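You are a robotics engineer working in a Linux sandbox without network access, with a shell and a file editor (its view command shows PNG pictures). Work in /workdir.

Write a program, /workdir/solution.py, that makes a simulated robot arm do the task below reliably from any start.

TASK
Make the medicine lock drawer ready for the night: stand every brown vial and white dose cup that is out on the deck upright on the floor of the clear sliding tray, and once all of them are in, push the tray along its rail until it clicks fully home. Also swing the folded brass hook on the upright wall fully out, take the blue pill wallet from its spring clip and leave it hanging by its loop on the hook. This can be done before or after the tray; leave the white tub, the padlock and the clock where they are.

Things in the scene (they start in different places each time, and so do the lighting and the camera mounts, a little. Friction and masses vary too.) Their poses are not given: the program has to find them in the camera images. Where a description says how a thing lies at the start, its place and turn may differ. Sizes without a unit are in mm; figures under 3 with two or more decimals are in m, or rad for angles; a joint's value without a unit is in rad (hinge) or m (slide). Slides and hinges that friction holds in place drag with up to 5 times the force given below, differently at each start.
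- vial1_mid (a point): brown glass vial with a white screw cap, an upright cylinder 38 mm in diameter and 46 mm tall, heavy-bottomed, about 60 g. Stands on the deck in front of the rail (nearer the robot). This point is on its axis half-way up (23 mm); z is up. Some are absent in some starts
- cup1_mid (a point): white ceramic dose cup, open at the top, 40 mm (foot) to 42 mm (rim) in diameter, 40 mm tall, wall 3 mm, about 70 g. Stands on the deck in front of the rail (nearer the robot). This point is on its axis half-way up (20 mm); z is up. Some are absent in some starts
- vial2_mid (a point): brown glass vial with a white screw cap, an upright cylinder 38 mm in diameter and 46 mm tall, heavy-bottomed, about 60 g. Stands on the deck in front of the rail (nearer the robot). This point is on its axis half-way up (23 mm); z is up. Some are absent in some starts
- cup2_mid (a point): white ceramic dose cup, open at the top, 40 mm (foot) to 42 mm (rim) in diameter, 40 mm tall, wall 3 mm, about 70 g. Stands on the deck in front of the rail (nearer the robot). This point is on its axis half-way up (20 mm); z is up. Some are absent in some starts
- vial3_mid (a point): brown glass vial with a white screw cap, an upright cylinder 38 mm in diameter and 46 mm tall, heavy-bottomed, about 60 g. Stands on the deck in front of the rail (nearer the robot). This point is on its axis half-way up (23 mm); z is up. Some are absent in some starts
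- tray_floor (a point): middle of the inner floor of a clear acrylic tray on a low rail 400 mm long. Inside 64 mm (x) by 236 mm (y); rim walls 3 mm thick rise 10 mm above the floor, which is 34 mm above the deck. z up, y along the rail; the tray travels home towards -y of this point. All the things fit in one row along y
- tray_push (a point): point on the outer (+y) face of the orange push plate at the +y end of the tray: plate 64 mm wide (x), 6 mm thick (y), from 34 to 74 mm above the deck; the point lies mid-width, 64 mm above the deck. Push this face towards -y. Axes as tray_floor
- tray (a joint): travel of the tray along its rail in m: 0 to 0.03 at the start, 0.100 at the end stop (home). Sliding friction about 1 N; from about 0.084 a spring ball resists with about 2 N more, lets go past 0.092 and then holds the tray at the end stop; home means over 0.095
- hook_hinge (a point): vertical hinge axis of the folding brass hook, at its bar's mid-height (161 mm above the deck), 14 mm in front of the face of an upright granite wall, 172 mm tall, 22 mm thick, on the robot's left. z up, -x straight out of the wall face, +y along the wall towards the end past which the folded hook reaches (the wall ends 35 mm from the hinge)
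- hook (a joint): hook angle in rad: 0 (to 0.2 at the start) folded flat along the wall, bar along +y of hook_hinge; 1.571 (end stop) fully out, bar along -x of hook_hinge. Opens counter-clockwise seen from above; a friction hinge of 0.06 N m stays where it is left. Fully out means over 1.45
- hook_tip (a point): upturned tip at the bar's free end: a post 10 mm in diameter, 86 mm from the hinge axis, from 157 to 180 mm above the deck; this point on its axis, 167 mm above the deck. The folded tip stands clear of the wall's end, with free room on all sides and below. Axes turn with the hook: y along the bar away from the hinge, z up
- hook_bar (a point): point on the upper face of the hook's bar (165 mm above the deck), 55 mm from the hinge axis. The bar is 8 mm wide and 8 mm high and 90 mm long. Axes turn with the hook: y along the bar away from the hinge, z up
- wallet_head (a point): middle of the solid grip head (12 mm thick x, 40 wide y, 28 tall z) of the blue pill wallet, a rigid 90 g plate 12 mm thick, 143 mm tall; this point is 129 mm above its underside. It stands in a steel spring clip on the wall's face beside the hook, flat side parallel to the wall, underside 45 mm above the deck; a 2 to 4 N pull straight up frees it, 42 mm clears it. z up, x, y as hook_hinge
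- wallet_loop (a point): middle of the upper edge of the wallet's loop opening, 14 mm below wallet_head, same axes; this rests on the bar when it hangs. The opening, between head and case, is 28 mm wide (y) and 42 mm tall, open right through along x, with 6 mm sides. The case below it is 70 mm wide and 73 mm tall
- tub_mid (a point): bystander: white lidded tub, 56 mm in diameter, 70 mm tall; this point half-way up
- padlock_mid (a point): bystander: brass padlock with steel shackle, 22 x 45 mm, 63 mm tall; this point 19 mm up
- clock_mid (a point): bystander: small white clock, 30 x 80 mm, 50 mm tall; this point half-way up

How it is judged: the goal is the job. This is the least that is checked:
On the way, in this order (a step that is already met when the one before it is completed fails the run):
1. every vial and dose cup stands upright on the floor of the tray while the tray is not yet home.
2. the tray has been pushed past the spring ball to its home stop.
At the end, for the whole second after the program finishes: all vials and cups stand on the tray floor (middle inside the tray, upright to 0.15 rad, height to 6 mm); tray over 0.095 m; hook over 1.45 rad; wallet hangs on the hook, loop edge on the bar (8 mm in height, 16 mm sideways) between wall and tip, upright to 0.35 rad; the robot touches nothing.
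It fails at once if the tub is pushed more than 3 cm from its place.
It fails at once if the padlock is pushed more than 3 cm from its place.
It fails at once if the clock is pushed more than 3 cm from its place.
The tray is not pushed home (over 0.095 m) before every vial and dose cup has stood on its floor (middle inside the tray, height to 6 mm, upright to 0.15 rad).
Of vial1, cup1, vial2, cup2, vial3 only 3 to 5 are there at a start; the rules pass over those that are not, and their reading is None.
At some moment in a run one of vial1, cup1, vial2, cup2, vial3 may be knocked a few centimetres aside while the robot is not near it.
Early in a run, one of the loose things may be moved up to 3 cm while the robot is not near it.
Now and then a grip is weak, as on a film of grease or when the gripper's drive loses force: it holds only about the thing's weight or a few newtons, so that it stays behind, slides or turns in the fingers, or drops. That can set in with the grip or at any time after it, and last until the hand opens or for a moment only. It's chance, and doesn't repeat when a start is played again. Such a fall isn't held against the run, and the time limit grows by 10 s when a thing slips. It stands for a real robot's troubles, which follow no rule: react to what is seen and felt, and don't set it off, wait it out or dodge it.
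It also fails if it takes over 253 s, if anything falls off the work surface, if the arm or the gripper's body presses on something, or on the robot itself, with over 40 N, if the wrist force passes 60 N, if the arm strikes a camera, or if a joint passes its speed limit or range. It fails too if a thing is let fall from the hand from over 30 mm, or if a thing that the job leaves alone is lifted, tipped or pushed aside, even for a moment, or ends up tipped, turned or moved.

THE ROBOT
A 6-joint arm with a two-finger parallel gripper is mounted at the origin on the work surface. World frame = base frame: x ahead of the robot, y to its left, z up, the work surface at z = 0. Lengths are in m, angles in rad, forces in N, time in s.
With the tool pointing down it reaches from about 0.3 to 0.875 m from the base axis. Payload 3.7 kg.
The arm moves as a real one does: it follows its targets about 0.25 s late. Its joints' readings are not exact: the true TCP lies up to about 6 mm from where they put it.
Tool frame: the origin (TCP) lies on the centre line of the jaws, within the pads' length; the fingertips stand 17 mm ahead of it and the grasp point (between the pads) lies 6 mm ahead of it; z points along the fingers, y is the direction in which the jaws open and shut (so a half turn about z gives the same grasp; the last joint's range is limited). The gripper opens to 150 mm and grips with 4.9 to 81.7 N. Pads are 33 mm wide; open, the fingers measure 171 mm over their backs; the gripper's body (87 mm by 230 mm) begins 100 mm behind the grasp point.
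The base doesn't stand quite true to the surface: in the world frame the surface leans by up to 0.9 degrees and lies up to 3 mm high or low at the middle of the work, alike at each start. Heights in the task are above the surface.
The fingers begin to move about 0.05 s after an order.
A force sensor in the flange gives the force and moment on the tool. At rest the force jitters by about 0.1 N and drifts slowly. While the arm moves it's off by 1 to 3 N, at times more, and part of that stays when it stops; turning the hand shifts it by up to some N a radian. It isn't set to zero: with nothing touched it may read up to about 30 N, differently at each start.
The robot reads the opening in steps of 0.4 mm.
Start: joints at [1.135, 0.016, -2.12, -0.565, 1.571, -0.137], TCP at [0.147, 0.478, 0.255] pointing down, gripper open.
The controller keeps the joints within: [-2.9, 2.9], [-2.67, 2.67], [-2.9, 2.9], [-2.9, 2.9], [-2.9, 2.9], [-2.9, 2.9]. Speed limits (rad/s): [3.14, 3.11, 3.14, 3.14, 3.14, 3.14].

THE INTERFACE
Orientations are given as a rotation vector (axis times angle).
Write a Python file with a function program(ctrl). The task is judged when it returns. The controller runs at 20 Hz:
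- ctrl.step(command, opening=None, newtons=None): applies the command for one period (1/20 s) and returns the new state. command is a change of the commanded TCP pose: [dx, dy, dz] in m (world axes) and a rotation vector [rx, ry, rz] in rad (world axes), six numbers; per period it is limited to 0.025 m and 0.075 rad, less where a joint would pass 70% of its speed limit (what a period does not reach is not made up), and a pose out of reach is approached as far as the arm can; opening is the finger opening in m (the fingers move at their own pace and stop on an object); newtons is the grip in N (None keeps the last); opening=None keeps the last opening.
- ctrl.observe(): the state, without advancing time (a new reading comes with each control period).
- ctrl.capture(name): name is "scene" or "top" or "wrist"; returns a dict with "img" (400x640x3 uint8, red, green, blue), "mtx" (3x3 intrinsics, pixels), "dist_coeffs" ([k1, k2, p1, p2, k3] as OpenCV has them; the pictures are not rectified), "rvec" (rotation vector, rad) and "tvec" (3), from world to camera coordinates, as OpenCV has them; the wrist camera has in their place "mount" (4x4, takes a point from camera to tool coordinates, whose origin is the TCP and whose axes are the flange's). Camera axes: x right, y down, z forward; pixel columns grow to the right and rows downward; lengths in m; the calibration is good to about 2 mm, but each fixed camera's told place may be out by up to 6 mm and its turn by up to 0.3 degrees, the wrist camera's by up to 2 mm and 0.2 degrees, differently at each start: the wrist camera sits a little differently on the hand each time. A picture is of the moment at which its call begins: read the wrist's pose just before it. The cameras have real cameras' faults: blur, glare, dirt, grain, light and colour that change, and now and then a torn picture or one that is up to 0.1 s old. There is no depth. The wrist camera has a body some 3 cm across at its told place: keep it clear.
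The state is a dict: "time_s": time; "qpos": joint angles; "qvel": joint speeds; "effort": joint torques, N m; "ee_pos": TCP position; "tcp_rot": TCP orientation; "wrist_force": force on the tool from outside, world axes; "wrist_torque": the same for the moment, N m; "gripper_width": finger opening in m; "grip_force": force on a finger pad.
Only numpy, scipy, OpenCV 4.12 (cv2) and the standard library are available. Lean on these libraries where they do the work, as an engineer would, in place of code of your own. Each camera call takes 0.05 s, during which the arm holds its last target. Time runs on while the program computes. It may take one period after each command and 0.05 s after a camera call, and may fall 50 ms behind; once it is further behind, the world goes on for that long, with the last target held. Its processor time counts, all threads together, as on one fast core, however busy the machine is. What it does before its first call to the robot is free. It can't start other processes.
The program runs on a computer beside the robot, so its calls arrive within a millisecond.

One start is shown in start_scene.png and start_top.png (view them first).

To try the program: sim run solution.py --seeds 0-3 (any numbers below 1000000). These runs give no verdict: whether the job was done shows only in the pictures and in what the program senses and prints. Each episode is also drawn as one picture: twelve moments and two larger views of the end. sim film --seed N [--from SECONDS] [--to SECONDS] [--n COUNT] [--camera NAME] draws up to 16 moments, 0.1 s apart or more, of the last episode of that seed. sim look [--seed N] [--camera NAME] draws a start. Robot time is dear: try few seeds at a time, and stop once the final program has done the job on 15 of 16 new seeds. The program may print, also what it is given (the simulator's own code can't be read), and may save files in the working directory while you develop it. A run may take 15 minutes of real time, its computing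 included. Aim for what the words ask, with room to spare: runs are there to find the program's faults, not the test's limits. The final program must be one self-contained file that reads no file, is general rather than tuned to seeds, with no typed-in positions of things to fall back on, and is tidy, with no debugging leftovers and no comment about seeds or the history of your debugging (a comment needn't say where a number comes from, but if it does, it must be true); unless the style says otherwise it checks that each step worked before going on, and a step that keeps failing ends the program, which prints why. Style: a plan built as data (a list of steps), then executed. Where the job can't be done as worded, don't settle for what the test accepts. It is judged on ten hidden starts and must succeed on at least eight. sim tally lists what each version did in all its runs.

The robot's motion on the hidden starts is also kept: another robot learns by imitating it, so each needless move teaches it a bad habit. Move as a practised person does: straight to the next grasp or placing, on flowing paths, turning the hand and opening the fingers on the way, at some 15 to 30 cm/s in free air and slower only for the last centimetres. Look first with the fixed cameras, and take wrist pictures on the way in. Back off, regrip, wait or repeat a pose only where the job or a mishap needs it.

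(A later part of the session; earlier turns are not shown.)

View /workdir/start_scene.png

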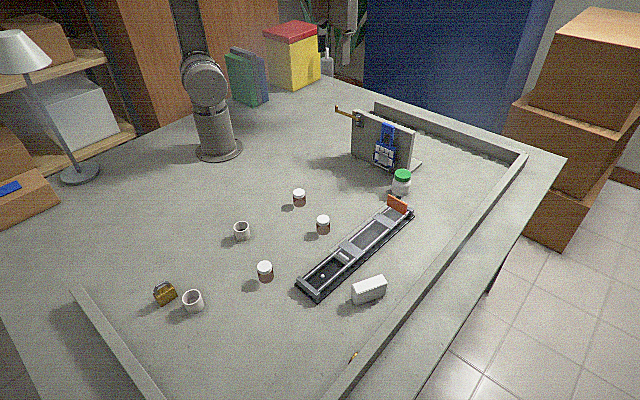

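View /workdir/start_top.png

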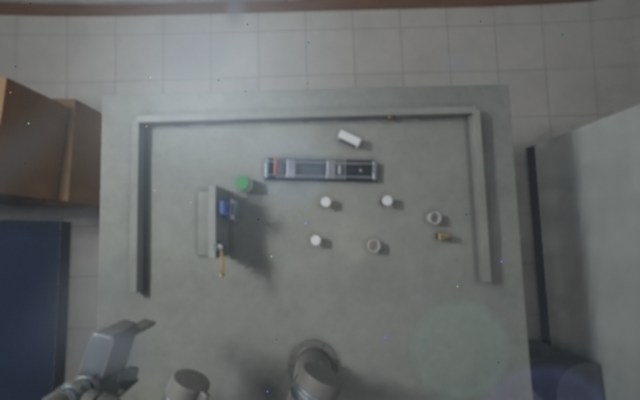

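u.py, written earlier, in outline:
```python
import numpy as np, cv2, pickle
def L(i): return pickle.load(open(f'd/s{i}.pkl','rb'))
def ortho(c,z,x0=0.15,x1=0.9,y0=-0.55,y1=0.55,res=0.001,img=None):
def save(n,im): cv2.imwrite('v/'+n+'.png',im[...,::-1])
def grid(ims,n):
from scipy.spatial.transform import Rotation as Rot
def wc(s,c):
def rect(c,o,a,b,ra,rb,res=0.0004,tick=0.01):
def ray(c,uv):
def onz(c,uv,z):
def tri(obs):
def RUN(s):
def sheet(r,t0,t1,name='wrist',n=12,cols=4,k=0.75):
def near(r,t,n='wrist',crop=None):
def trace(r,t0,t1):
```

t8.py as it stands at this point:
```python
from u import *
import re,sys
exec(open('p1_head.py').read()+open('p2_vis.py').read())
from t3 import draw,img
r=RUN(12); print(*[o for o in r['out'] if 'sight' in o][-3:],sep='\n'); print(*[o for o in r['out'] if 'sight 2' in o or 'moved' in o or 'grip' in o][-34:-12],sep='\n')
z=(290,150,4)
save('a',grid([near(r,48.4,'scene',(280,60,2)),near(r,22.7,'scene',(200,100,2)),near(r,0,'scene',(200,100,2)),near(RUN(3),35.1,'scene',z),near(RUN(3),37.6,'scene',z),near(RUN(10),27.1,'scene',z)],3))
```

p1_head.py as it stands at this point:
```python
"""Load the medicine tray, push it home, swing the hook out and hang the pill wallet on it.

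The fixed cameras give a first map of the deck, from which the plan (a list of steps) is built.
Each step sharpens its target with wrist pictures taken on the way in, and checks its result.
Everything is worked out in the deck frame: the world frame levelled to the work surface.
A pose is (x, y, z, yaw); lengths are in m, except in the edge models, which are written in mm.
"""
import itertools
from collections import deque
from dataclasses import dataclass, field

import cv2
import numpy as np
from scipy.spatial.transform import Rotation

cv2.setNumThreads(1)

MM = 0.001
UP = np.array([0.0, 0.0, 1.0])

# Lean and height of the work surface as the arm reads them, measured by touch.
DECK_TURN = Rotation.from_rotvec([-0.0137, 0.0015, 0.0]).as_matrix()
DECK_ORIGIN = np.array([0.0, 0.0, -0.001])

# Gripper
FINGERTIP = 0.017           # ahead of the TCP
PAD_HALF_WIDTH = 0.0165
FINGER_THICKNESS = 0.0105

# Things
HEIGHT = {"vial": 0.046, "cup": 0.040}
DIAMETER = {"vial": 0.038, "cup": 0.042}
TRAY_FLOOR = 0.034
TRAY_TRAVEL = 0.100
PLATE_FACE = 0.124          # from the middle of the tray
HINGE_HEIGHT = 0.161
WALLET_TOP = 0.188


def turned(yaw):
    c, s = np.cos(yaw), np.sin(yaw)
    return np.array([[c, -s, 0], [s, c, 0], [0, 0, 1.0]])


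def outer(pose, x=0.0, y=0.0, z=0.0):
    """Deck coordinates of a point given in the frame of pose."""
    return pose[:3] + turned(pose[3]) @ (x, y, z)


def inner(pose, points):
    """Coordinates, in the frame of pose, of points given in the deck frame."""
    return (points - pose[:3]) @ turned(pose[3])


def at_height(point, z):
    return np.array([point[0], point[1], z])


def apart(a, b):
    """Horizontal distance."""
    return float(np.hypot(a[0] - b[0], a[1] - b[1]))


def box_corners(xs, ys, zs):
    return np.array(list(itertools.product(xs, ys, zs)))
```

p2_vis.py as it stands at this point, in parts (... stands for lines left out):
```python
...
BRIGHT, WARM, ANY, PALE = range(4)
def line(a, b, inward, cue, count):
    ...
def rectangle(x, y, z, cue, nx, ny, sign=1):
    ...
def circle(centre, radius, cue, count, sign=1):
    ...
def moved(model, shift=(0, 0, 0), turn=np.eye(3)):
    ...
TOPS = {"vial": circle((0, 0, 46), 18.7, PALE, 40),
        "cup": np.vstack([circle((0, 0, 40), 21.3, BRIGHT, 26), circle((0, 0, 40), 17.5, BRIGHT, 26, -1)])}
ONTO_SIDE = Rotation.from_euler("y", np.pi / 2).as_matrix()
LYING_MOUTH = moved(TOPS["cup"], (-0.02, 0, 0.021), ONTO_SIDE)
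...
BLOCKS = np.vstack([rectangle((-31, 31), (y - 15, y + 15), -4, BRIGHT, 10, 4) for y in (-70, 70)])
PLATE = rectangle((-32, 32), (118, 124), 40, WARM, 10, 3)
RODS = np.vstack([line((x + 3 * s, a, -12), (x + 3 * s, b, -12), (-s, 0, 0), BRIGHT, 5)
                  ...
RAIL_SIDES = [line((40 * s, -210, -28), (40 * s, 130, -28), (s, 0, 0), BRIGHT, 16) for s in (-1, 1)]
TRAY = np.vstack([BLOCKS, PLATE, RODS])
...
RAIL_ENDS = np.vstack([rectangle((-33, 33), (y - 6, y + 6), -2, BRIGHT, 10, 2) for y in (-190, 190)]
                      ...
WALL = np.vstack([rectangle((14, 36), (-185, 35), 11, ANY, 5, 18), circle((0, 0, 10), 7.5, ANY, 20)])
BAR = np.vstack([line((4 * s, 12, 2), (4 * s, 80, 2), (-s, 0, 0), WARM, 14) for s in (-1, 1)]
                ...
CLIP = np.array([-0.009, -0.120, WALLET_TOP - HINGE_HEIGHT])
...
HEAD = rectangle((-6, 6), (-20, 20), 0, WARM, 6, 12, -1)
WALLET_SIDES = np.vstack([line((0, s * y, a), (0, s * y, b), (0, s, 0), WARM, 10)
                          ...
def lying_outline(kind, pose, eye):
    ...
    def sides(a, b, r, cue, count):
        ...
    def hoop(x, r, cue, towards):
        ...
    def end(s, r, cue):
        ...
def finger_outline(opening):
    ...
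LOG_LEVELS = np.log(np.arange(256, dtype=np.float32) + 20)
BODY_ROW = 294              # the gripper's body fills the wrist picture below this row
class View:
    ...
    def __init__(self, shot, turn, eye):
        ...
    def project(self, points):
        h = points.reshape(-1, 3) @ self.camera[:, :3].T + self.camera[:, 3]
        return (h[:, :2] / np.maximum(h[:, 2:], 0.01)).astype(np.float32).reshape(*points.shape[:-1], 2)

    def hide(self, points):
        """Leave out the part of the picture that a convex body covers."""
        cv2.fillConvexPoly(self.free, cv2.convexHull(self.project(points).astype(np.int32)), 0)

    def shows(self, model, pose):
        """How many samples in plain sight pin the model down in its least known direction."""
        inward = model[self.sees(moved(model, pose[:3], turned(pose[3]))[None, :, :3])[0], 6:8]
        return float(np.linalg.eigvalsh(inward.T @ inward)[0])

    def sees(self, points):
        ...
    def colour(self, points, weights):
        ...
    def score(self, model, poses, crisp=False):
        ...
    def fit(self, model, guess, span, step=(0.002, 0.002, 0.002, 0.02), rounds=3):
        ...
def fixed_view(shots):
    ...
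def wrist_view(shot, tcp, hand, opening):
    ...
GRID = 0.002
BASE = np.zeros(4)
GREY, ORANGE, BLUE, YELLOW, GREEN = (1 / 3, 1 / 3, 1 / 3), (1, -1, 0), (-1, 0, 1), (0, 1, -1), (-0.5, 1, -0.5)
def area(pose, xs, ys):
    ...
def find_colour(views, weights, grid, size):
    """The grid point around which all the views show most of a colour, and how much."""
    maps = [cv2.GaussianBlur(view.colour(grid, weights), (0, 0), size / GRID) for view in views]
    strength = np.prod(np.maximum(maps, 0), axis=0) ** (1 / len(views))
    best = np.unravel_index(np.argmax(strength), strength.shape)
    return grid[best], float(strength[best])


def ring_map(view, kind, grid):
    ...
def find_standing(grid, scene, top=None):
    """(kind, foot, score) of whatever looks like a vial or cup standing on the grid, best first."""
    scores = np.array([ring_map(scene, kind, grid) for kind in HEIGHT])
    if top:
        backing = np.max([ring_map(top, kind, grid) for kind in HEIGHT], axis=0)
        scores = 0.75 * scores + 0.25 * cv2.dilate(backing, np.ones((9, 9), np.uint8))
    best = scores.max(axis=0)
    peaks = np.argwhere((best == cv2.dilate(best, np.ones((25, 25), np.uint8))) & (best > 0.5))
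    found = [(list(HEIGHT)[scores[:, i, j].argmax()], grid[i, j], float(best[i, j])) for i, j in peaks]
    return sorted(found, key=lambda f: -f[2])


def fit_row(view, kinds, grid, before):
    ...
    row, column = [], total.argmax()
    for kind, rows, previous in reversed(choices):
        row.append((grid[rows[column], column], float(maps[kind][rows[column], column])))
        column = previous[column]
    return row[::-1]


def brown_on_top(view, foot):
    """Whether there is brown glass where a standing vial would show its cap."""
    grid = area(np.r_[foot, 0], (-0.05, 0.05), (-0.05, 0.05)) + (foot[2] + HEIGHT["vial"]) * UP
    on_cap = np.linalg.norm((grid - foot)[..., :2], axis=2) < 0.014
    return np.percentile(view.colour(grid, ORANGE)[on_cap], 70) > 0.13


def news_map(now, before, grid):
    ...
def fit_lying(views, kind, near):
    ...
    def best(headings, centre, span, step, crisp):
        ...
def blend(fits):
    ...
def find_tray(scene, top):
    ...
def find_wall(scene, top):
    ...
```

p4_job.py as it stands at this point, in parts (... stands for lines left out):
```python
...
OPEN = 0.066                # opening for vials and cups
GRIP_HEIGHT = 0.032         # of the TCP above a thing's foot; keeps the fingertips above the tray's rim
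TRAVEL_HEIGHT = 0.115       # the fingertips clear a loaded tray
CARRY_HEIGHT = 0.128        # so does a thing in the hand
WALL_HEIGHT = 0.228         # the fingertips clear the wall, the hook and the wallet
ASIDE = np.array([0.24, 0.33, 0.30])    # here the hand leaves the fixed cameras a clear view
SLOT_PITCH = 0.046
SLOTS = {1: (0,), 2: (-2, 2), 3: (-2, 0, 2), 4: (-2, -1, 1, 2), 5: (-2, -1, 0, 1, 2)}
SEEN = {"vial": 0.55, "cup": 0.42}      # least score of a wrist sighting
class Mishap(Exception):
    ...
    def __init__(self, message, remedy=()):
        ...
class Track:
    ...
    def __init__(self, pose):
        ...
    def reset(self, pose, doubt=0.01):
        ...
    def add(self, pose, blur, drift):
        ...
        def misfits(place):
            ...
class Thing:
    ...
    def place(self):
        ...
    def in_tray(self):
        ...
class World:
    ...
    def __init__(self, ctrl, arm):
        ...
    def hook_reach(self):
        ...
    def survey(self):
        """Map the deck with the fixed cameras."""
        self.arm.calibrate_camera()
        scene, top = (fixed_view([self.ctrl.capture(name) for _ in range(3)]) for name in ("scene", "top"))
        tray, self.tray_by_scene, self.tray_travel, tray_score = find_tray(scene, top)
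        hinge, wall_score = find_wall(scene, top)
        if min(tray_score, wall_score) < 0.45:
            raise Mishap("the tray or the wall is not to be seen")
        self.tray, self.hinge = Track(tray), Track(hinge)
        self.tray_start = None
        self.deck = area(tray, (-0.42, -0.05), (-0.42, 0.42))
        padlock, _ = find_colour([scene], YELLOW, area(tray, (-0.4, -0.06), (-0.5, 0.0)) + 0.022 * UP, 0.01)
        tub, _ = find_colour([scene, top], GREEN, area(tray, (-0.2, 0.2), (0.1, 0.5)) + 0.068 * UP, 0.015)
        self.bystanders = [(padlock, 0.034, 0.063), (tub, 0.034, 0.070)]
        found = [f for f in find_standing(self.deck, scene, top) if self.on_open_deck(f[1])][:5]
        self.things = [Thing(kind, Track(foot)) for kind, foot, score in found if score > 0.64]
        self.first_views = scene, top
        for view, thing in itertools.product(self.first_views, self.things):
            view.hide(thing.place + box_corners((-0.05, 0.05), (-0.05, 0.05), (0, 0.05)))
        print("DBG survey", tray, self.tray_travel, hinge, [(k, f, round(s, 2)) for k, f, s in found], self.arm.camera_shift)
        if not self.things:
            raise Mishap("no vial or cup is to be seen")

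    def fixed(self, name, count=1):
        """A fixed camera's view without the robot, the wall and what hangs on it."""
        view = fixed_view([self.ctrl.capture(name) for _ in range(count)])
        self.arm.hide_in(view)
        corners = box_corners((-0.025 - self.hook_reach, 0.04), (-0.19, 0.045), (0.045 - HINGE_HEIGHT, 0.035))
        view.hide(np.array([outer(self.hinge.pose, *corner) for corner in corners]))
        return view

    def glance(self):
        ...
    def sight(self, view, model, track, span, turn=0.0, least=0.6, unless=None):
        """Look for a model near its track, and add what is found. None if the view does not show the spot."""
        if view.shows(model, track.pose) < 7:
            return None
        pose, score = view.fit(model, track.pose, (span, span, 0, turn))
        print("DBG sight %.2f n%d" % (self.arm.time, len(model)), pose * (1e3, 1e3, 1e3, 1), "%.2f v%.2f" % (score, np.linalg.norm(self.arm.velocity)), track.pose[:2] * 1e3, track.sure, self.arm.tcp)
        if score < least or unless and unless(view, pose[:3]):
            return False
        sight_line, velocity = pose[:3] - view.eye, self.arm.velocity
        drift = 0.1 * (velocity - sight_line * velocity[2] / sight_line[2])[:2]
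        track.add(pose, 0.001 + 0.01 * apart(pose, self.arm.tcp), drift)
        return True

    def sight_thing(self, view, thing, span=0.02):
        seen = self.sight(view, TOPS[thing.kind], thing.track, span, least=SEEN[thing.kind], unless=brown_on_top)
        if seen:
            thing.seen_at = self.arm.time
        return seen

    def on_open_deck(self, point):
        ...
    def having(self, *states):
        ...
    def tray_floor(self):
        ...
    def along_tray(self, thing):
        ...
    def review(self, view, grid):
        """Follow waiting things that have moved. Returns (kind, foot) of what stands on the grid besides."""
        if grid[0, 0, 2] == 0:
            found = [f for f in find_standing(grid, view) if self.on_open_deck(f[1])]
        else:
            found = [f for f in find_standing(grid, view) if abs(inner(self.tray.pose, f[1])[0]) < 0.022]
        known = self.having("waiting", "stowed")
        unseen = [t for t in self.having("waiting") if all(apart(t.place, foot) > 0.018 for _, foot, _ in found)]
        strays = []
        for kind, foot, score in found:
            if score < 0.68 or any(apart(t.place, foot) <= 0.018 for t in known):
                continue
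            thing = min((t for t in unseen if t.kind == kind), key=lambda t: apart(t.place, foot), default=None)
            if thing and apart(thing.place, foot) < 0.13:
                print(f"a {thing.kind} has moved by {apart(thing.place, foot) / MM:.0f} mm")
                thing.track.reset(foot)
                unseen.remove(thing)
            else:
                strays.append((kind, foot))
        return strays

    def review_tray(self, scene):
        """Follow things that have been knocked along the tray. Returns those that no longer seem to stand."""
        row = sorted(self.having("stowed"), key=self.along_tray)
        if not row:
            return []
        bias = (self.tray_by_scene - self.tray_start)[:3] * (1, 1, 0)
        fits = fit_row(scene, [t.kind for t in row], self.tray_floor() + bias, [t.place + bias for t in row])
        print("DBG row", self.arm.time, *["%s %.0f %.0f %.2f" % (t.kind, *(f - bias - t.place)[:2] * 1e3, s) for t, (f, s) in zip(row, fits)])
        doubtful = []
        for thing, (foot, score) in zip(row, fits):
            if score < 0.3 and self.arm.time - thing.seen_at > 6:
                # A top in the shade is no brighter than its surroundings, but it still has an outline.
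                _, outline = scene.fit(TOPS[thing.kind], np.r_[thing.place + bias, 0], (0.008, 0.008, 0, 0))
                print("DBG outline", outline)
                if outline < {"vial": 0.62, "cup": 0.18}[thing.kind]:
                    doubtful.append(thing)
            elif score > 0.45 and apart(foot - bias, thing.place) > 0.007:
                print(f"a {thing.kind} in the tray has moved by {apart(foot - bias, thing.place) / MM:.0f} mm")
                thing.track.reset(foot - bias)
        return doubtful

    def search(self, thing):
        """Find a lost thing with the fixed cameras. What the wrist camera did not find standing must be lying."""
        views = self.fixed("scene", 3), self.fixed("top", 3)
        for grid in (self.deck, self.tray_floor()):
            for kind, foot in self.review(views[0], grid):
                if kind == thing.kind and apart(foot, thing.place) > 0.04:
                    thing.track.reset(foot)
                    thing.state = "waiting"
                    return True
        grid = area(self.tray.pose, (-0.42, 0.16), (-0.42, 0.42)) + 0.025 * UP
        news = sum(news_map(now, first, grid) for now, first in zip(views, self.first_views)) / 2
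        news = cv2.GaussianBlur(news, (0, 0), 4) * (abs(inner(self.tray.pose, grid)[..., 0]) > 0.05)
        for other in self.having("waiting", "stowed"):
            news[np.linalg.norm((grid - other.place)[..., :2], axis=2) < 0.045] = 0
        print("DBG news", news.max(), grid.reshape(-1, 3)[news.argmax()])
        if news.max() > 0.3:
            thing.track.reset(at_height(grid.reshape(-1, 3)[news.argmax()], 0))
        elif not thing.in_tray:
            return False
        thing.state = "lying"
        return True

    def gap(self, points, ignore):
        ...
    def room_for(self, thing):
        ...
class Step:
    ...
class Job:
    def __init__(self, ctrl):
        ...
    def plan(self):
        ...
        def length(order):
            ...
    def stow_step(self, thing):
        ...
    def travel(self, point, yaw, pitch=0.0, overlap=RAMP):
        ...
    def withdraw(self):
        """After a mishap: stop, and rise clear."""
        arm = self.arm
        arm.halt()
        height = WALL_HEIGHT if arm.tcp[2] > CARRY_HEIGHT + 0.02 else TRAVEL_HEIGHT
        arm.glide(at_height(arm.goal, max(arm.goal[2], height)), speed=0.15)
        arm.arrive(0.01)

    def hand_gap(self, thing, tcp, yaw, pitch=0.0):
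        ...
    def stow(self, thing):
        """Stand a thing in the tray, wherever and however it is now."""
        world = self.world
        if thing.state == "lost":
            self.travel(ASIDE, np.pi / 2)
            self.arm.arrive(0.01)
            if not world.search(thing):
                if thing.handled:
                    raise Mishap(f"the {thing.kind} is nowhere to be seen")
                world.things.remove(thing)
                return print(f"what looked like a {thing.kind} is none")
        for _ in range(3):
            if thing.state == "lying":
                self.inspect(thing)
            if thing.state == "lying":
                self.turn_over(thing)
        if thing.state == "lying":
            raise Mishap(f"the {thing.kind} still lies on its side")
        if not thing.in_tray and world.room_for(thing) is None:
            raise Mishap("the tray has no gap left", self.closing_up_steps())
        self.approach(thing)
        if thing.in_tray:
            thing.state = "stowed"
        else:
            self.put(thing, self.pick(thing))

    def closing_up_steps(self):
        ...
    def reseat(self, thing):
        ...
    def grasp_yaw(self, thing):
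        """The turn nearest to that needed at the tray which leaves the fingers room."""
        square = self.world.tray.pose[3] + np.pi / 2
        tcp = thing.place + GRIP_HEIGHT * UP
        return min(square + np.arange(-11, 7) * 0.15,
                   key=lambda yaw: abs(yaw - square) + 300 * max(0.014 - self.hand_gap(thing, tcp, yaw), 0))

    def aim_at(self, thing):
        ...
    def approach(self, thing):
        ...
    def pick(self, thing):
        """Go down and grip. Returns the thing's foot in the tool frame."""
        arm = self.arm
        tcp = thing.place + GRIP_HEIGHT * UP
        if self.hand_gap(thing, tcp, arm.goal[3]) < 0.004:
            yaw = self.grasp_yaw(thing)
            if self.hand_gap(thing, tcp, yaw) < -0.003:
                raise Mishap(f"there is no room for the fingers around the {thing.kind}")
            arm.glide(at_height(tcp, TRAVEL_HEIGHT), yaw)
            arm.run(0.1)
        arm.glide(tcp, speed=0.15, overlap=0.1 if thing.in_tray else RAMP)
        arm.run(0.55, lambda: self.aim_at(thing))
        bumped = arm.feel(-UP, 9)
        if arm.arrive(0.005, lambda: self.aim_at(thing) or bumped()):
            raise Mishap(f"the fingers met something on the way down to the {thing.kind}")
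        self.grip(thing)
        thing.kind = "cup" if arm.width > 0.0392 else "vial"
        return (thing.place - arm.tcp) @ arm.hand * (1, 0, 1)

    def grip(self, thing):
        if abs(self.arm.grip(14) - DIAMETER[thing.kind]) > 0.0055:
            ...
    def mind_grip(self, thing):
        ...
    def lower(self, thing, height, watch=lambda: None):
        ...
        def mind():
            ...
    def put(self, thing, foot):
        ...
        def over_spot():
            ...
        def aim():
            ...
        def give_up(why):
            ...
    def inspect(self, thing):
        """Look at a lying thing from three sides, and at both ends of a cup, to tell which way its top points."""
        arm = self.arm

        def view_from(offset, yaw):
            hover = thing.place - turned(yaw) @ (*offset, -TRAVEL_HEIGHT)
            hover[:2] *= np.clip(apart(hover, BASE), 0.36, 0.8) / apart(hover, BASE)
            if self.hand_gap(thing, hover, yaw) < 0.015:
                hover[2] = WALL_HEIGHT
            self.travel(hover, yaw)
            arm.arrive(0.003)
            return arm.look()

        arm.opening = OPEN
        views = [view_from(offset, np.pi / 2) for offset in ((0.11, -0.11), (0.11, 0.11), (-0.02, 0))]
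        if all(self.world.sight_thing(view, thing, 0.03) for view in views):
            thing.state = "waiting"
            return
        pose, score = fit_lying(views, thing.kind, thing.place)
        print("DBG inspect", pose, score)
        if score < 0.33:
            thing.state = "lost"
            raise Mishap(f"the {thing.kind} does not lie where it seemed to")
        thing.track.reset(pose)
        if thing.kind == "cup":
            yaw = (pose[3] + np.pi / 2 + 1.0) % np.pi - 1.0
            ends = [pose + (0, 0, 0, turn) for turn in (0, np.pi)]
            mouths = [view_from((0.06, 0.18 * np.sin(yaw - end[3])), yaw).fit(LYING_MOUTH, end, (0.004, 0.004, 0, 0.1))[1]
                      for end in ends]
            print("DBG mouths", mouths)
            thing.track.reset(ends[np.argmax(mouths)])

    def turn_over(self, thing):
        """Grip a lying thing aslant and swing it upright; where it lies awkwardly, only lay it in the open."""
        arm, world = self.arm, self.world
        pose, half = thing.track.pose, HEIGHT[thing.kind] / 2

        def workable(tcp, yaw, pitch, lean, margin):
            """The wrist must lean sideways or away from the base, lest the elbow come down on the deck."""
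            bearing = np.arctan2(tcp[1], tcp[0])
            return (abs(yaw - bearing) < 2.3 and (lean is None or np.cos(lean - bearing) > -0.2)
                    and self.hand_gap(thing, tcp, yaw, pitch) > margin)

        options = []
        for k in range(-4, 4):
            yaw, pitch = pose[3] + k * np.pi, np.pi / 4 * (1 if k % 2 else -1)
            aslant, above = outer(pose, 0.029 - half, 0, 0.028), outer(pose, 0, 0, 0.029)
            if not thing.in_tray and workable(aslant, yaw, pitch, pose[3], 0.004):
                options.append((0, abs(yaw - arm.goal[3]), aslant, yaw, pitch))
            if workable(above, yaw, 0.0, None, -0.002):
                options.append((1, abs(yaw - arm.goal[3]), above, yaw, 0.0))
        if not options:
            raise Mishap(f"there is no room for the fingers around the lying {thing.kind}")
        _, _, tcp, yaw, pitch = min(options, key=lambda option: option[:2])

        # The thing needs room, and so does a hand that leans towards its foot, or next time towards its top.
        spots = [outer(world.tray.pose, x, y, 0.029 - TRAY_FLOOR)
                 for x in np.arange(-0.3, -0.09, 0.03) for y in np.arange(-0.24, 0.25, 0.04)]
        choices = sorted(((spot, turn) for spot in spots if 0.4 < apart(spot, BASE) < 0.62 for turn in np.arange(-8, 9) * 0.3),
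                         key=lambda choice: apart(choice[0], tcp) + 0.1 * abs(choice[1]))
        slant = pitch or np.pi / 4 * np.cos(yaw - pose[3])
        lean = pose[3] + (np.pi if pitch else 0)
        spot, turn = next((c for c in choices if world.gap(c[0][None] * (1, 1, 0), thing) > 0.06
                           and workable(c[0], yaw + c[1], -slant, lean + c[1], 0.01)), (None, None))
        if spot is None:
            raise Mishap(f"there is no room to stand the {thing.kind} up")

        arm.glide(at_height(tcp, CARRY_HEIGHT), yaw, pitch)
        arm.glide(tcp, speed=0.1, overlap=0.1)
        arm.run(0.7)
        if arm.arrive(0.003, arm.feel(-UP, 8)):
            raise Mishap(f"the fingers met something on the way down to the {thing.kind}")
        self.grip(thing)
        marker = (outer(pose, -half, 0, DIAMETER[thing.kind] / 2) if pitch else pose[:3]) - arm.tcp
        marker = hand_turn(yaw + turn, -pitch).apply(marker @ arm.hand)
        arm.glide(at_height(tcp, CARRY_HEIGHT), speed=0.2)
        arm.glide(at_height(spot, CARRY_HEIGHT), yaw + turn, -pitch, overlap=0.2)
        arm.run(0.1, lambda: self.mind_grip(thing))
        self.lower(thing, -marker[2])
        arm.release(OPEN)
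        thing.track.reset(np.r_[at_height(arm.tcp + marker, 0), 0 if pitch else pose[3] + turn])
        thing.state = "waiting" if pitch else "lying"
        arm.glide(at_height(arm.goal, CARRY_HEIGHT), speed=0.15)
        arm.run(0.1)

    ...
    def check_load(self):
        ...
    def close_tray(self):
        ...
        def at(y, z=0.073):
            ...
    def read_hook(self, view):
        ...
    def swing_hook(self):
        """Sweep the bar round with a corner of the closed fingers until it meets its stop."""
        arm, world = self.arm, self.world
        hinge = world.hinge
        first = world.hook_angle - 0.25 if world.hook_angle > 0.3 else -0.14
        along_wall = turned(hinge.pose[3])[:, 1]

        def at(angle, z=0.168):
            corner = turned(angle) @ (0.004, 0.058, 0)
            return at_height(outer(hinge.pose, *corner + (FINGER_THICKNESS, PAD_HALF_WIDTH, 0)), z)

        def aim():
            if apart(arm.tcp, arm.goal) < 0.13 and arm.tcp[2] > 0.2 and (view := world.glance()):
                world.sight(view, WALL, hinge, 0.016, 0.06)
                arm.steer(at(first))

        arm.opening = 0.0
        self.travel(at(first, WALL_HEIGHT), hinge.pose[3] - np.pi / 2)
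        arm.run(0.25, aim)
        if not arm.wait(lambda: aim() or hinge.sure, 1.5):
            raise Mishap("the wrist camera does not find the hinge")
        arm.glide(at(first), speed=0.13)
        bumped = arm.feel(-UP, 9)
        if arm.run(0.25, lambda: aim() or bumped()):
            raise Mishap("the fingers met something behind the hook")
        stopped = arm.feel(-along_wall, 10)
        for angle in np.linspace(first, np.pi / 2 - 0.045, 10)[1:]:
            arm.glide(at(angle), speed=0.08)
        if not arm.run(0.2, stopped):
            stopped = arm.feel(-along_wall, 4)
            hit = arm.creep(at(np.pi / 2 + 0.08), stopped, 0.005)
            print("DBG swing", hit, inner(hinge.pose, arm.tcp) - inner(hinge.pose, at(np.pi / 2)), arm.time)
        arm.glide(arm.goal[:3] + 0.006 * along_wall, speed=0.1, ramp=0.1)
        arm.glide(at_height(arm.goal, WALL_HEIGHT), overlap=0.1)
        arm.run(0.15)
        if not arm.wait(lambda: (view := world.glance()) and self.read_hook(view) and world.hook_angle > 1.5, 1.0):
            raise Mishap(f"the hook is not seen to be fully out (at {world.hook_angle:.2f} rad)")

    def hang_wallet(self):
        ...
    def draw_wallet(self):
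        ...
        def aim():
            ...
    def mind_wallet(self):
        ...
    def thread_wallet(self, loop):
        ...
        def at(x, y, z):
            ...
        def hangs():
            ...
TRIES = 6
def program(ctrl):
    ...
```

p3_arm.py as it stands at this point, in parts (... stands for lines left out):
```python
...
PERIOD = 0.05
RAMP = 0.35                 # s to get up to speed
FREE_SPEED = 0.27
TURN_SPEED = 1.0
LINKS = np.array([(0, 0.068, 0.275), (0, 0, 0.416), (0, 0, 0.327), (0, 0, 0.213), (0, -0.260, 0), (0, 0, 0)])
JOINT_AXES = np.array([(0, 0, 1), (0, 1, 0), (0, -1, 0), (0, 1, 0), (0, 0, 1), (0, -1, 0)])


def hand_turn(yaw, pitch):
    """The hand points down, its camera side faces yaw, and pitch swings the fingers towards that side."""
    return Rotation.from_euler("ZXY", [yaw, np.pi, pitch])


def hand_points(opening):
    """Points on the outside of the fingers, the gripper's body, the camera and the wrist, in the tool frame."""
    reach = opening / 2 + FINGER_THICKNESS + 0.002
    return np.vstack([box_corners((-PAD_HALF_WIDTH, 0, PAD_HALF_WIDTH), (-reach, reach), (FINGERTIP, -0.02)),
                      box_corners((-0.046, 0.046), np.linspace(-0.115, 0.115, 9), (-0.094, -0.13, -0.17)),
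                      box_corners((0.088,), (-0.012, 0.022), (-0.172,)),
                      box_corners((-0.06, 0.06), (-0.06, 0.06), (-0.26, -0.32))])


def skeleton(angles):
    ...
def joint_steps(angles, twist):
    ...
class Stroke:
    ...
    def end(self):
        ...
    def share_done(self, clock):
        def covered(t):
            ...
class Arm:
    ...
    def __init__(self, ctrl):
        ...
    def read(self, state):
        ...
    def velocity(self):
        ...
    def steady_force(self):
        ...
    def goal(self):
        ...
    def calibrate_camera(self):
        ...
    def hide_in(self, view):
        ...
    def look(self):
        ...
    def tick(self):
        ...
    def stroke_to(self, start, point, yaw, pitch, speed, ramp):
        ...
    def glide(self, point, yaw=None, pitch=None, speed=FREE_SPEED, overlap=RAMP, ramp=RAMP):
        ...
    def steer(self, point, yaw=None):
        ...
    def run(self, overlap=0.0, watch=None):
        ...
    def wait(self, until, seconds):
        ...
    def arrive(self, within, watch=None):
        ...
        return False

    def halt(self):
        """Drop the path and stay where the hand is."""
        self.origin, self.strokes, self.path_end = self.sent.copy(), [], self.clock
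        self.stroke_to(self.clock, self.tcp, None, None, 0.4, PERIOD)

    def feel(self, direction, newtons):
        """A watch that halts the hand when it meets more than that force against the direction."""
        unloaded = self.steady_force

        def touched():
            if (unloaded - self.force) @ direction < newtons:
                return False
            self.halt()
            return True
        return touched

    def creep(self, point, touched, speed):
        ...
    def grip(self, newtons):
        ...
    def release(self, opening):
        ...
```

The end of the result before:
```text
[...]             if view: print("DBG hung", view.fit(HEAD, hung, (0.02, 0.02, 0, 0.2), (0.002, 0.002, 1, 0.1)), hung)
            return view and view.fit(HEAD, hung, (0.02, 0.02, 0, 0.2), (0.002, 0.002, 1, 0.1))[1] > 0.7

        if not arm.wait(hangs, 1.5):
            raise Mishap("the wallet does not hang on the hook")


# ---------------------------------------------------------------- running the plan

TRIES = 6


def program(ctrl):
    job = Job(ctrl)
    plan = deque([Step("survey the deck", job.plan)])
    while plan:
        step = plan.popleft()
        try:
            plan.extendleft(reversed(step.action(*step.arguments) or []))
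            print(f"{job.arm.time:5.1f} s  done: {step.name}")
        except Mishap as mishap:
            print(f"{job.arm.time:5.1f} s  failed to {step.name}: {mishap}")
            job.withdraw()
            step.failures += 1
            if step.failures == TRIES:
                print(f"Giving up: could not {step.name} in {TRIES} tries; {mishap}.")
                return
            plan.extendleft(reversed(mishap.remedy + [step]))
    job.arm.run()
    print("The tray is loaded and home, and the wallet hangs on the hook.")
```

```bash
cd /workdir; ls d | head -80; cat > t12.py <<'E'
from u import *
import glob
exec(open('p1_head.py').read()+open('p2_vis.py').read())
ims=[]
for s in list(range(0,24)):
    try: r=RUN(s)
    except Exception as e: continue
    sc=[c for n,st,c in r['pics'] if n=='scene'][:3]; tp=[c for n,st,c in r['pics'] if n=='top'][:3]
    scene,top=fixed_view(sc),fixed_view(tp)
    tray,*_=find_tray(scene,top); hinge,_=find_wall(scene,top)
    whole=area(BASE,(0.25,0.88),(-0.52,0.52))
    tub,a=find_colour([scene,top],GREEN,whole+0.068*UP,0.015)
    old,_=find_colour([scene], YELLOW, area(tray, (-0.4, -0.06), (-0.5, 0.0)) + 0.022 * UP, 0.01)
    pad,b=find_colour([scene,top],YELLOW,whole+0.022*UP,0.01)
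    print(s,tray,tub[:2],round(a,2),old[:2],pad[:2],round(b,2))
    im=cv2.undistort(sc[0]['img'],sc[0]['mtx'],sc[0]['dist_coeffs'])
    for p,c in((tub,(0,255,0)),(old,(255,0,0)),(pad,(0,0,255))):
        cv2.circle(im,tuple(map(int,scene.project(p[None])[0])),14+(c[2]>0)*4,c,1)
    ims.append(cv2.resize(im,None,fx=.6,fy=.6,interpolation=cv2.INTER_AREA))
save('a',grid(ims,5))
E
python3 t12.py
```

View /workdir/v/a.png

```text
ex0.pkl
ex0a.pkl
run0.pkl
run1.pkl
run10.pkl
run11.pkl
run12.pkl
run13.pkl
run14.pkl
run15.pkl
run16.pkl
run17.pkl
run18.pkl
run19.pkl
run2.pkl
run20.pkl
run21.pkl
run22.pkl
run23.pkl
run3.pkl
run4.pkl
run5.pkl
run6.pkl
run7.pkl
run8.pkl
run9.pkl
runF15.pkl
runF17.pkl
runF22.pkl
runF23.pkl
runL11.pkl
runL5.pkl
runL8.pkl
runM11.pkl
runM2.pkl
runM4.pkl
runM7.pkl
runM8.pkl
s0.pkl
s1.pkl
s10.pkl
s11.pkl
s2.pkl
s3.pkl
s4.pkl
s5.pkl
s6.pkl
s7.pkl
s8.pkl
s9.pkl
0 [ 0.6936 -0.0446  0.034   0.0728] [0.696 0.174] 0.23 [ 0.4086 -0.3982] [ 0.418 -0.396] 0.22
1 [ 0.7003 -0.1475  0.034  -0.0292] [0.712 0.1  ] 0.28 [ 0.4212 -0.3894] [0.708 0.12 ] 0.25
2 [ 0.6787 -0.1779  0.034  -0.0122] [0.706 0.17 ] 0.3 [ 0.402  -0.4045] [ 0.406 -0.404] 0.26
3 [ 0.6638 -0.0172  0.034  -0.0109] [0.752 0.178] 0.3 [ 0.4614 -0.417 ] [0.75  0.202] 0.22
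4 [ 0.6983 -0.0834  0.034  -0.0157] [0.72  0.162] 0.34 [ 0.4404 -0.4554] [0.714 0.186] 0.21
5 [ 0.6906 -0.1522  0.034  -0.013 ] [0.736 0.15 ] 0.25 [ 0.4132 -0.4146] [ 0.412 -0.412] 0.26
6 [ 0.6698 -0.226   0.034  -0.1008] [0.708 0.088] 0.34 [ 0.4823 -0.4302] [0.704 0.108] 0.23
7 [ 0.6178 -0.1613  0.034  -0.049 ] [0.736 0.156] 0.32 [ 0.4172 -0.4538] [ 0.416 -0.454] 0.26
8 [ 0.572  -0.1639  0.034  -0.0639] [0.706 0.128] 0.35 [ 0.4616 -0.4174] [0.702 0.148] 0.31
9 [ 0.7067 -0.0582  0.034  -0.0947] [0.71  0.172] 0.25 [ 0.3789 -0.4208] [ 0.38  -0.418] 0.24
10 [ 0.6502 -0.1143  0.034   0.0165] [0.718 0.132] 0.29 [ 0.4115 -0.4403] [ 0.41 -0.44] 0.26
11 [0.67   0.0209 0.034  0.0321] [0.772 0.154] 0.26 [ 0.4647 -0.4399] [0.77  0.176] 0.23
12 [ 0.6848 -0.0086  0.034  -0.0799] [0.634 0.216] 0.26 [ 0.42   -0.4589] [ 0.412 -0.452] 0.24
13 [ 0.6926 -0.0291  0.034  -0.0805] [0.796 0.256] 0.21 [ 0.4373 -0.4078] [ 0.44  -0.404] 0.21
14 [ 0.6217 -0.0718  0.034   0.0355] [0.748 0.064] 0.34 [ 0.4544 -0.43  ] [0.746 0.082] 0.26
15 [ 0.5482 -0.1271  0.034   0.0113] [0.716 0.144] 0.29 [ 0.3913 -0.4029] [0.714 0.166] 0.25
16 [ 0.6912 -0.1455  0.034  -0.0694] [0.728 0.12 ] 0.27 [ 0.427  -0.4278] [0.724 0.142] 0.18
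17 [ 0.5232 -0.1703  0.034  -0.0846] [0.72  0.166] 0.28 [ 0.4247 -0.457 ] [0.716 0.186] 0.3
18 [ 0.6242 -0.1008  0.034   0.079 ] [0.712 0.1  ] 0.33 [ 0.417  -0.4482] [0.708 0.122] 0.27
19 [ 0.6626 -0.1408  0.034  -0.0144] [0.67  0.092] 0.29 [ 0.3969 -0.391 ] [ 0.402 -0.39 ] 0.29
20 [ 0.6785 -0.1142  0.034  -0.0422] [0.708 0.136] 0.34 [ 0.3659 -0.4533] [0.704 0.158] 0.27
21 [ 0.5787 -0.0498  0.034   0.0944] [0.724 0.076] 0.22 [ 0.4361 -0.453 ] [ 0.438 -0.448] 0.16
22 [ 0.6851  0.0427  0.034  -0.0048] [0.588 0.072] 0.35 [ 0.4329 -0.4181] [0.58  0.094] 0.24
23 [ 0.6664 -0.1762  0.034  -0.1032] [0.702 0.084] 0.34 [ 0.4008 -0.3719] [0.698 0.104] 0.24
```

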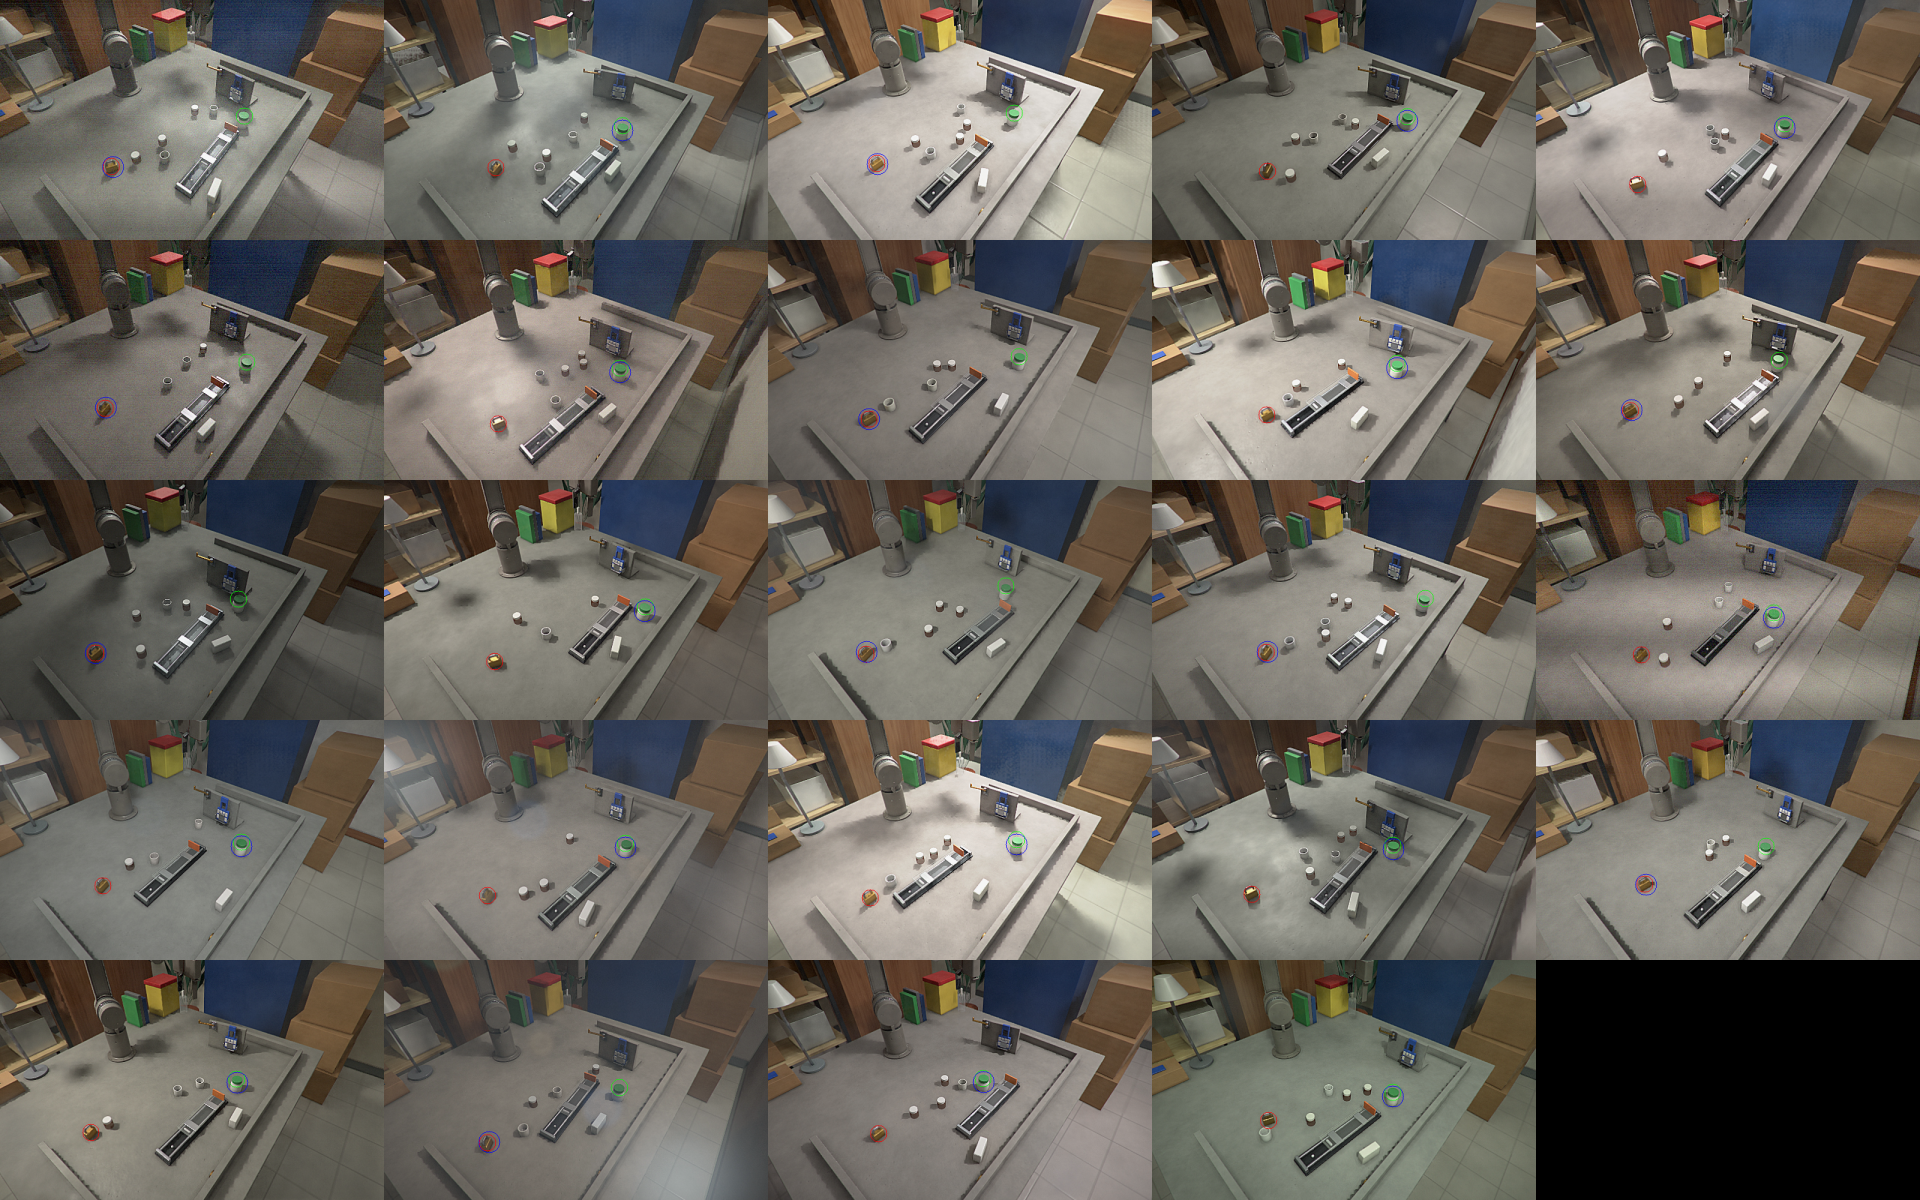

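```bash
cd /workdir; python3 - <<'E'
import re
def sub(f,a,b):
    t=open(f).read(); assert t.count(a)==1,(f,a,t.count(a)); open(f,'w').write(t.replace(a,b))
sub('p1_head.py','from dataclasses import dataclass, field','from dataclasses import dataclass')
sub('p2_vis.py','''    def shows(self, model, pose):''','''    def hide_disc(self, centre, radius):
        self.hide(centre + circle((0, 0, 0), radius / MM, ANY, 12)[:, :3])

    def shows(self, model, pose):''')
sub('p2_vis.py','cv2.GaussianBlur(view.colour(grid, weights), (0, 0), size / GRID)','cv2.GaussianBlur(view.colour(grid, weights) * view.sees(grid), (0, 0), size / GRID)')
sub('p2_vis.py','''    return sorted(found, key=lambda f: -f[2])
''','''    # A weak fit close beside a better one is that thing's flank or shadow.
    found.sort(key=lambda f: -f[2])
    return [f for i, f in enumerate(found) if f[2] > 0.75 or all(apart(f[1], g[1]) > 0.048 for g in found[:i])]
''')
sub('p2_vis.py','''def brown_on_top(view, foot):
    """Whether there is brown glass where a standing vial would show its cap."""''','''def coloured_on_top(view, foot):
    """Whether there is brown glass, brass or a green lid where a standing vial would show its cap."""''')
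sub('p2_vis.py','return np.percentile(view.colour(grid, ORANGE)[on_cap], 70) > 0.13','return any(np.percentile(view.colour(grid, colour)[on_cap], 70) > 0.13 for colour in (ORANGE, GREEN))')
sub('p4_job.py','unless=brown_on_top','unless=coloured_on_top')
sub('p4_job.py','''        padlock, _ = find_colour([scene], YELLOW, area(tray, (-0.4, -0.06), (-0.5, 0.0)) + 0.022 * UP, 0.01)
        tub, _ = find_colour([scene, top], GREEN, area(tray, (-0.2, 0.2), (0.1, 0.5)) + 0.068 * UP, 0.015)
        self.bystanders = [(padlock, 0.034, 0.063), (tub, 0.034, 0.070)]
        found = [f for f in find_standing(self.deck, scene, top) if self.on_open_deck(f[1])][:5]
        self.things = [Thing(kind, Track(foot)) for kind, foot, score in found if score > 0.64]
        self.first_views = scene, top
''','''        self.first_views = scene, top
        everywhere = area(BASE, (0.25, 0.88), (-0.55, 0.5))
        self.tub, _ = find_colour(self.first_views, GREEN, everywhere + 0.068 * UP, 0.015)
        for view in self.first_views:
            self.hide_wall(view)
            self.hide_tops(view)
        beside_tray = abs(inner(tray, everywhere)[..., :1]) > 0.07
        padlock, _ = find_colour(self.first_views, YELLOW, everywhere + np.where(beside_tray, 0.022, 9) * UP, 0.01)
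        self.bystanders = [(padlock, 0.034, 0.063), (self.tub, 0.034, 0.070)]
        found = [f for f in find_standing(self.deck, scene, top) if self.on_open_deck(f[1])][:5]
        self.things = [Thing(kind, Track(foot)) for kind, foot, score in found if score > 0.66]
''')
sub('p4_job.py','''        beside_tray = abs(inner(tray, everywhere)[..., :1]) > 0.07
        padlock, _ = find_colour(self.first_views, YELLOW, everywhere + np.where(beside_tray, 0.022, 9) * UP, 0.01)
''','''            view.hide_disc(outer(tray, y=PLATE_FACE, z=0.02), 0.045)
        padlock, _ = find_colour(self.first_views, YELLOW, everywhere + 0.022 * UP, 0.01)
''')
sub('p4_job.py','''        corners = box_corners((-0.025 - self.hook_reach, 0.04), (-0.19, 0.045), (0.045 - HINGE_HEIGHT, 0.035))
        view.hide(np.array([outer(self.hinge.pose, *corner) for corner in corners]))
        return view
''','''        self.hide_wall(view)
        return view

    def hide_wall(self, view):
        corners = box_corners((-0.025 - self.hook_reach, 0.04), (-0.19, 0.045), (0.045 - HINGE_HEIGHT, 0.035))
        view.hide(np.array([outer(self.hinge.pose, *corner) for corner in corners]))

    def hide_tops(self, view):
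        """Mask the round tops that are higher than those of things on the deck, and might pass for them."""
        view.hide_disc(self.tub, 0.034)
        for thing in self.having("stowed"):
            view.hide_disc(thing.place + HEIGHT[thing.kind] * UP, 0.024)
''')
sub('p4_job.py','''        if grid[0, 0, 2] == 0:
            found''','''        if grid[0, 0, 2] == 0:
            self.hide_tops(view)
            found''')
sub('p4_job.py','for grid in (self.deck, self.tray_floor()):','for grid in (self.tray_floor(), self.deck):')
sub('p4_job.py','''        grid = area(self.tray.pose, (-0.42, 0.16), (-0.42, 0.42)) + 0.025 * UP
''','''        self.hide_tops(views[1])
        grid = area(self.tray.pose, (-0.42, 0.16), (-0.42, 0.42)) + 0.025 * UP
''')
sub('p4_job.py','''        seen = self.sight(view, TOPS[thing.kind], thing.track, span, least=SEEN[thing.kind], unless=coloured_on_top)
''','''        def false(foot):
            return coloured_on_top(view, foot) or not (thing.in_tray or self.on_open_deck(foot))

        seen = self.sight(view, TOPS[thing.kind], thing.track, span, least=SEEN[thing.kind], unless=false)
''')
sub('p4_job.py','unless and unless(view, pose[:3])','unless and unless(pose[:3])')
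sub('p4_job.py','''            if score < 0.3 and self.arm.time - thing.seen_at > 6:
                # A top in the shade is no brighter than its surroundings, but it still has an outline.
                _, outline = scene.fit(TOPS[thing.kind], np.r_[thing.place + bias, 0], (0.008, 0.008, 0, 0))
''','''            pose = np.r_[thing.place + bias, 0]
            if score < 0.3 and self.arm.time - thing.seen_at > 6 and scene.shows(TOPS[thing.kind], pose) > 12:
                # A top in the shade is no brighter than its surroundings, but it still has an outline.
                _, outline = scene.fit(TOPS[thing.kind], pose, (0.008, 0.008, 0, 0))
''')
sub('p4_job.py','''        return min(square + np.arange(-11, 7) * 0.15,
                   key=''','''        return min((yaw for yaw in square + np.arange(-16, 7) * 0.15 if within_wrist_range(tcp, yaw)),
                   key=''')
sub('p3_arm.py','''def hand_points(opening):''','''def within_wrist_range(tcp, yaw):
    """Whether the last joint keeps well inside its limits."""
    return abs(yaw + 0.12 - np.arctan2(tcp[1], tcp[0])) < 2.65


def hand_points(opening):''')
sub('p3_arm.py','''    def feel(self''','''    def settle(self):
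        """Come to rest in free air, and make up whatever the controller has cut from the commands."""
        self.arrive(0.002)
        if np.linalg.norm(self.tcp - self.goal[:3]) > 0.002:
            self.sent[:3], self.sent_turn = self.tcp, Rotation.from_matrix(self.hand)

    def feel(self''')
sub('p4_job.py','''speed=0.15)
        arm.arrive(0.01)
''','''speed=0.15)
        arm.settle()
''')
sub('p4_job.py','''                return print(f"what looked like a {thing.kind} is none")
''','''                print(f"what looked like a {thing.kind} is none")
                return
''')
sub('p4_job.py','''            yaw = (pose[3] + np.pi / 2 + 1.0) % np.pi - 1.0
''','''            yaw = (pose[3] + np.pi / 2 + 1.5) % np.pi - 1.5
''')
sub('p4_job.py','''        bumped = arm.feel(-UP, 9)
        if arm.arrive(0.005, lambda: self.aim_at(thing) or bumped()):
            raise Mishap(f"the fingers met something on the way down to the {thing.kind}")
''','''        bumped = arm.feel(-UP, 9)

        def blocked():
            self.aim_at(thing)
            return bumped() or apart(arm.goal, tcp) > 0.006 and self.hand_gap(thing, arm.goal[:3], arm.goal[3]) < -0.003

        if arm.arrive(0.005, blocked):
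            raise Mishap(f"something is in the fingers' way down to the {thing.kind}")
''')
E
cat > t13.py <<'E'
from u import *
import sys,re
src=''.join(open(f).read() for f in('p1_head.py','p2_vis.py','p3_arm.py','p4_job.py'))
exec(src)
class C:
    def __init__(s,r): s.r=r; s.p={n:[c for m,st,c in r['pics'] if m==n] for n in('scene','top','wrist')}
    def observe(s): return s.r['pics'][0][1]
    def capture(s,n): return s.p[n].pop(0)
import builtins,time
def print(*a):
    if a[0]=='DBG survey': builtins.print([(k[0],s) for k,f,s in a[4]],end=' ')
for s in (sys.argv[1:] or range(24)):
    j=Job(C(RUN(s))); builtins.print(s,end=' ');t=time.time(); j.world.survey(); builtins.print(j.world.bystanders[0][0][:2],round(time.time()-t,2))
E
python3 t13.py
```

```text
0 [('v', 0.97), ('v', 0.95), ('v', 0.95), ('c', 0.9), ('c', 0.84)] [ 0.418 -0.396] 1.01
1 [('v', 0.95), ('v', 0.95), ('v', 0.88), ('c', 0.81), ('c', 0.74)] [ 0.42  -0.384] 0.94
2 [('v', 0.94), ('v', 0.94), ('v', 0.93), ('c', 0.88), ('c', 0.87)] [ 0.406 -0.404] 1.1
3 [('v', 0.96), ('v', 0.94), ('v', 0.92), ('c', 0.86), ('c', 0.81)] [ 0.454 -0.412] 1.17
4 [('v', 0.96), ('v', 0.95), ('c', 0.83), ('c', 0.82)] [ 0.438 -0.448] 1.03
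5 [('v', 0.95), ('c', 0.84), ('c', 0.77)] [ 0.412 -0.412] 1.02
6 [('v', 0.96), ('v', 0.94), ('v', 0.93), ('c', 0.85), ('c', 0.79)] [ 0.48  -0.424] 1.33
7 [('v', 0.95), ('v', 0.94), ('c', 0.9), ('c', 0.88)] [ 0.416 -0.454] 1.01
8 [('v', 0.95), ('v', 0.92), ('c', 0.81)] [ 0.452 -0.41 ] 1.49
9 [('v', 0.97), ('v', 0.95), ('v', 0.93)] [ 0.38  -0.418] 0.99
10 [('v', 0.97), ('v', 0.96), ('v', 0.93), ('c', 0.85)] [ 0.41 -0.44] 1.22
11 [('v', 0.95), ('v', 0.94), ('c', 0.8)] [ 0.848 -0.3  ] 0.95
12 [('v', 0.95), ('v', 0.93), ('v', 0.93), ('c', 0.9)] [ 0.412 -0.452] 0.99
13 [('v', 0.96), ('v', 0.95), ('v', 0.94), ('c', 0.91), ('c', 0.89)] [ 0.44  -0.404] 1.1
14 [('v', 0.94), ('v', 0.92), ('c', 0.86), ('c', 0.82)] [ 0.45  -0.424] 0.98
15 [('v', 0.97), ('c', 0.87), ('c', 0.87)] [ 0.388 -0.398] 1.02
16 [('v', 0.96), ('v', 0.96), ('v', 0.89)] [ 0.422 -0.434] 0.92
17 [('v', 0.89), ('v', 0.88), ('v', 0.87), ('c', 0.75)] [ 0.414 -0.446] 0.9
18 [('v', 0.95), ('v', 0.95), ('v', 0.91), ('c', 0.83), ('c', 0.75)] [ 0.41  -0.442] 0.89
19 [('v', 0.96), ('v', 0.94), ('c', 0.84)] [ 0.402 -0.39 ] 0.99
20 [('v', 0.98), ('c', 0.85), ('c', 0.85)] [ 0.36  -0.452] 1.32
21 [('v', 0.93), ('c', 0.87), ('c', 0.85)] [ 0.438 -0.448] 0.95
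22 [('v', 0.95), ('v', 0.94), ('v', 0.92), ('c', 0.84)] [ 0.432 -0.418] 1.49
23 [('v', 0.96), ('v', 0.96), ('v', 0.94), ('c', 0.9), ('c', 0.87)] [ 0.394 -0.368] 1.2
```

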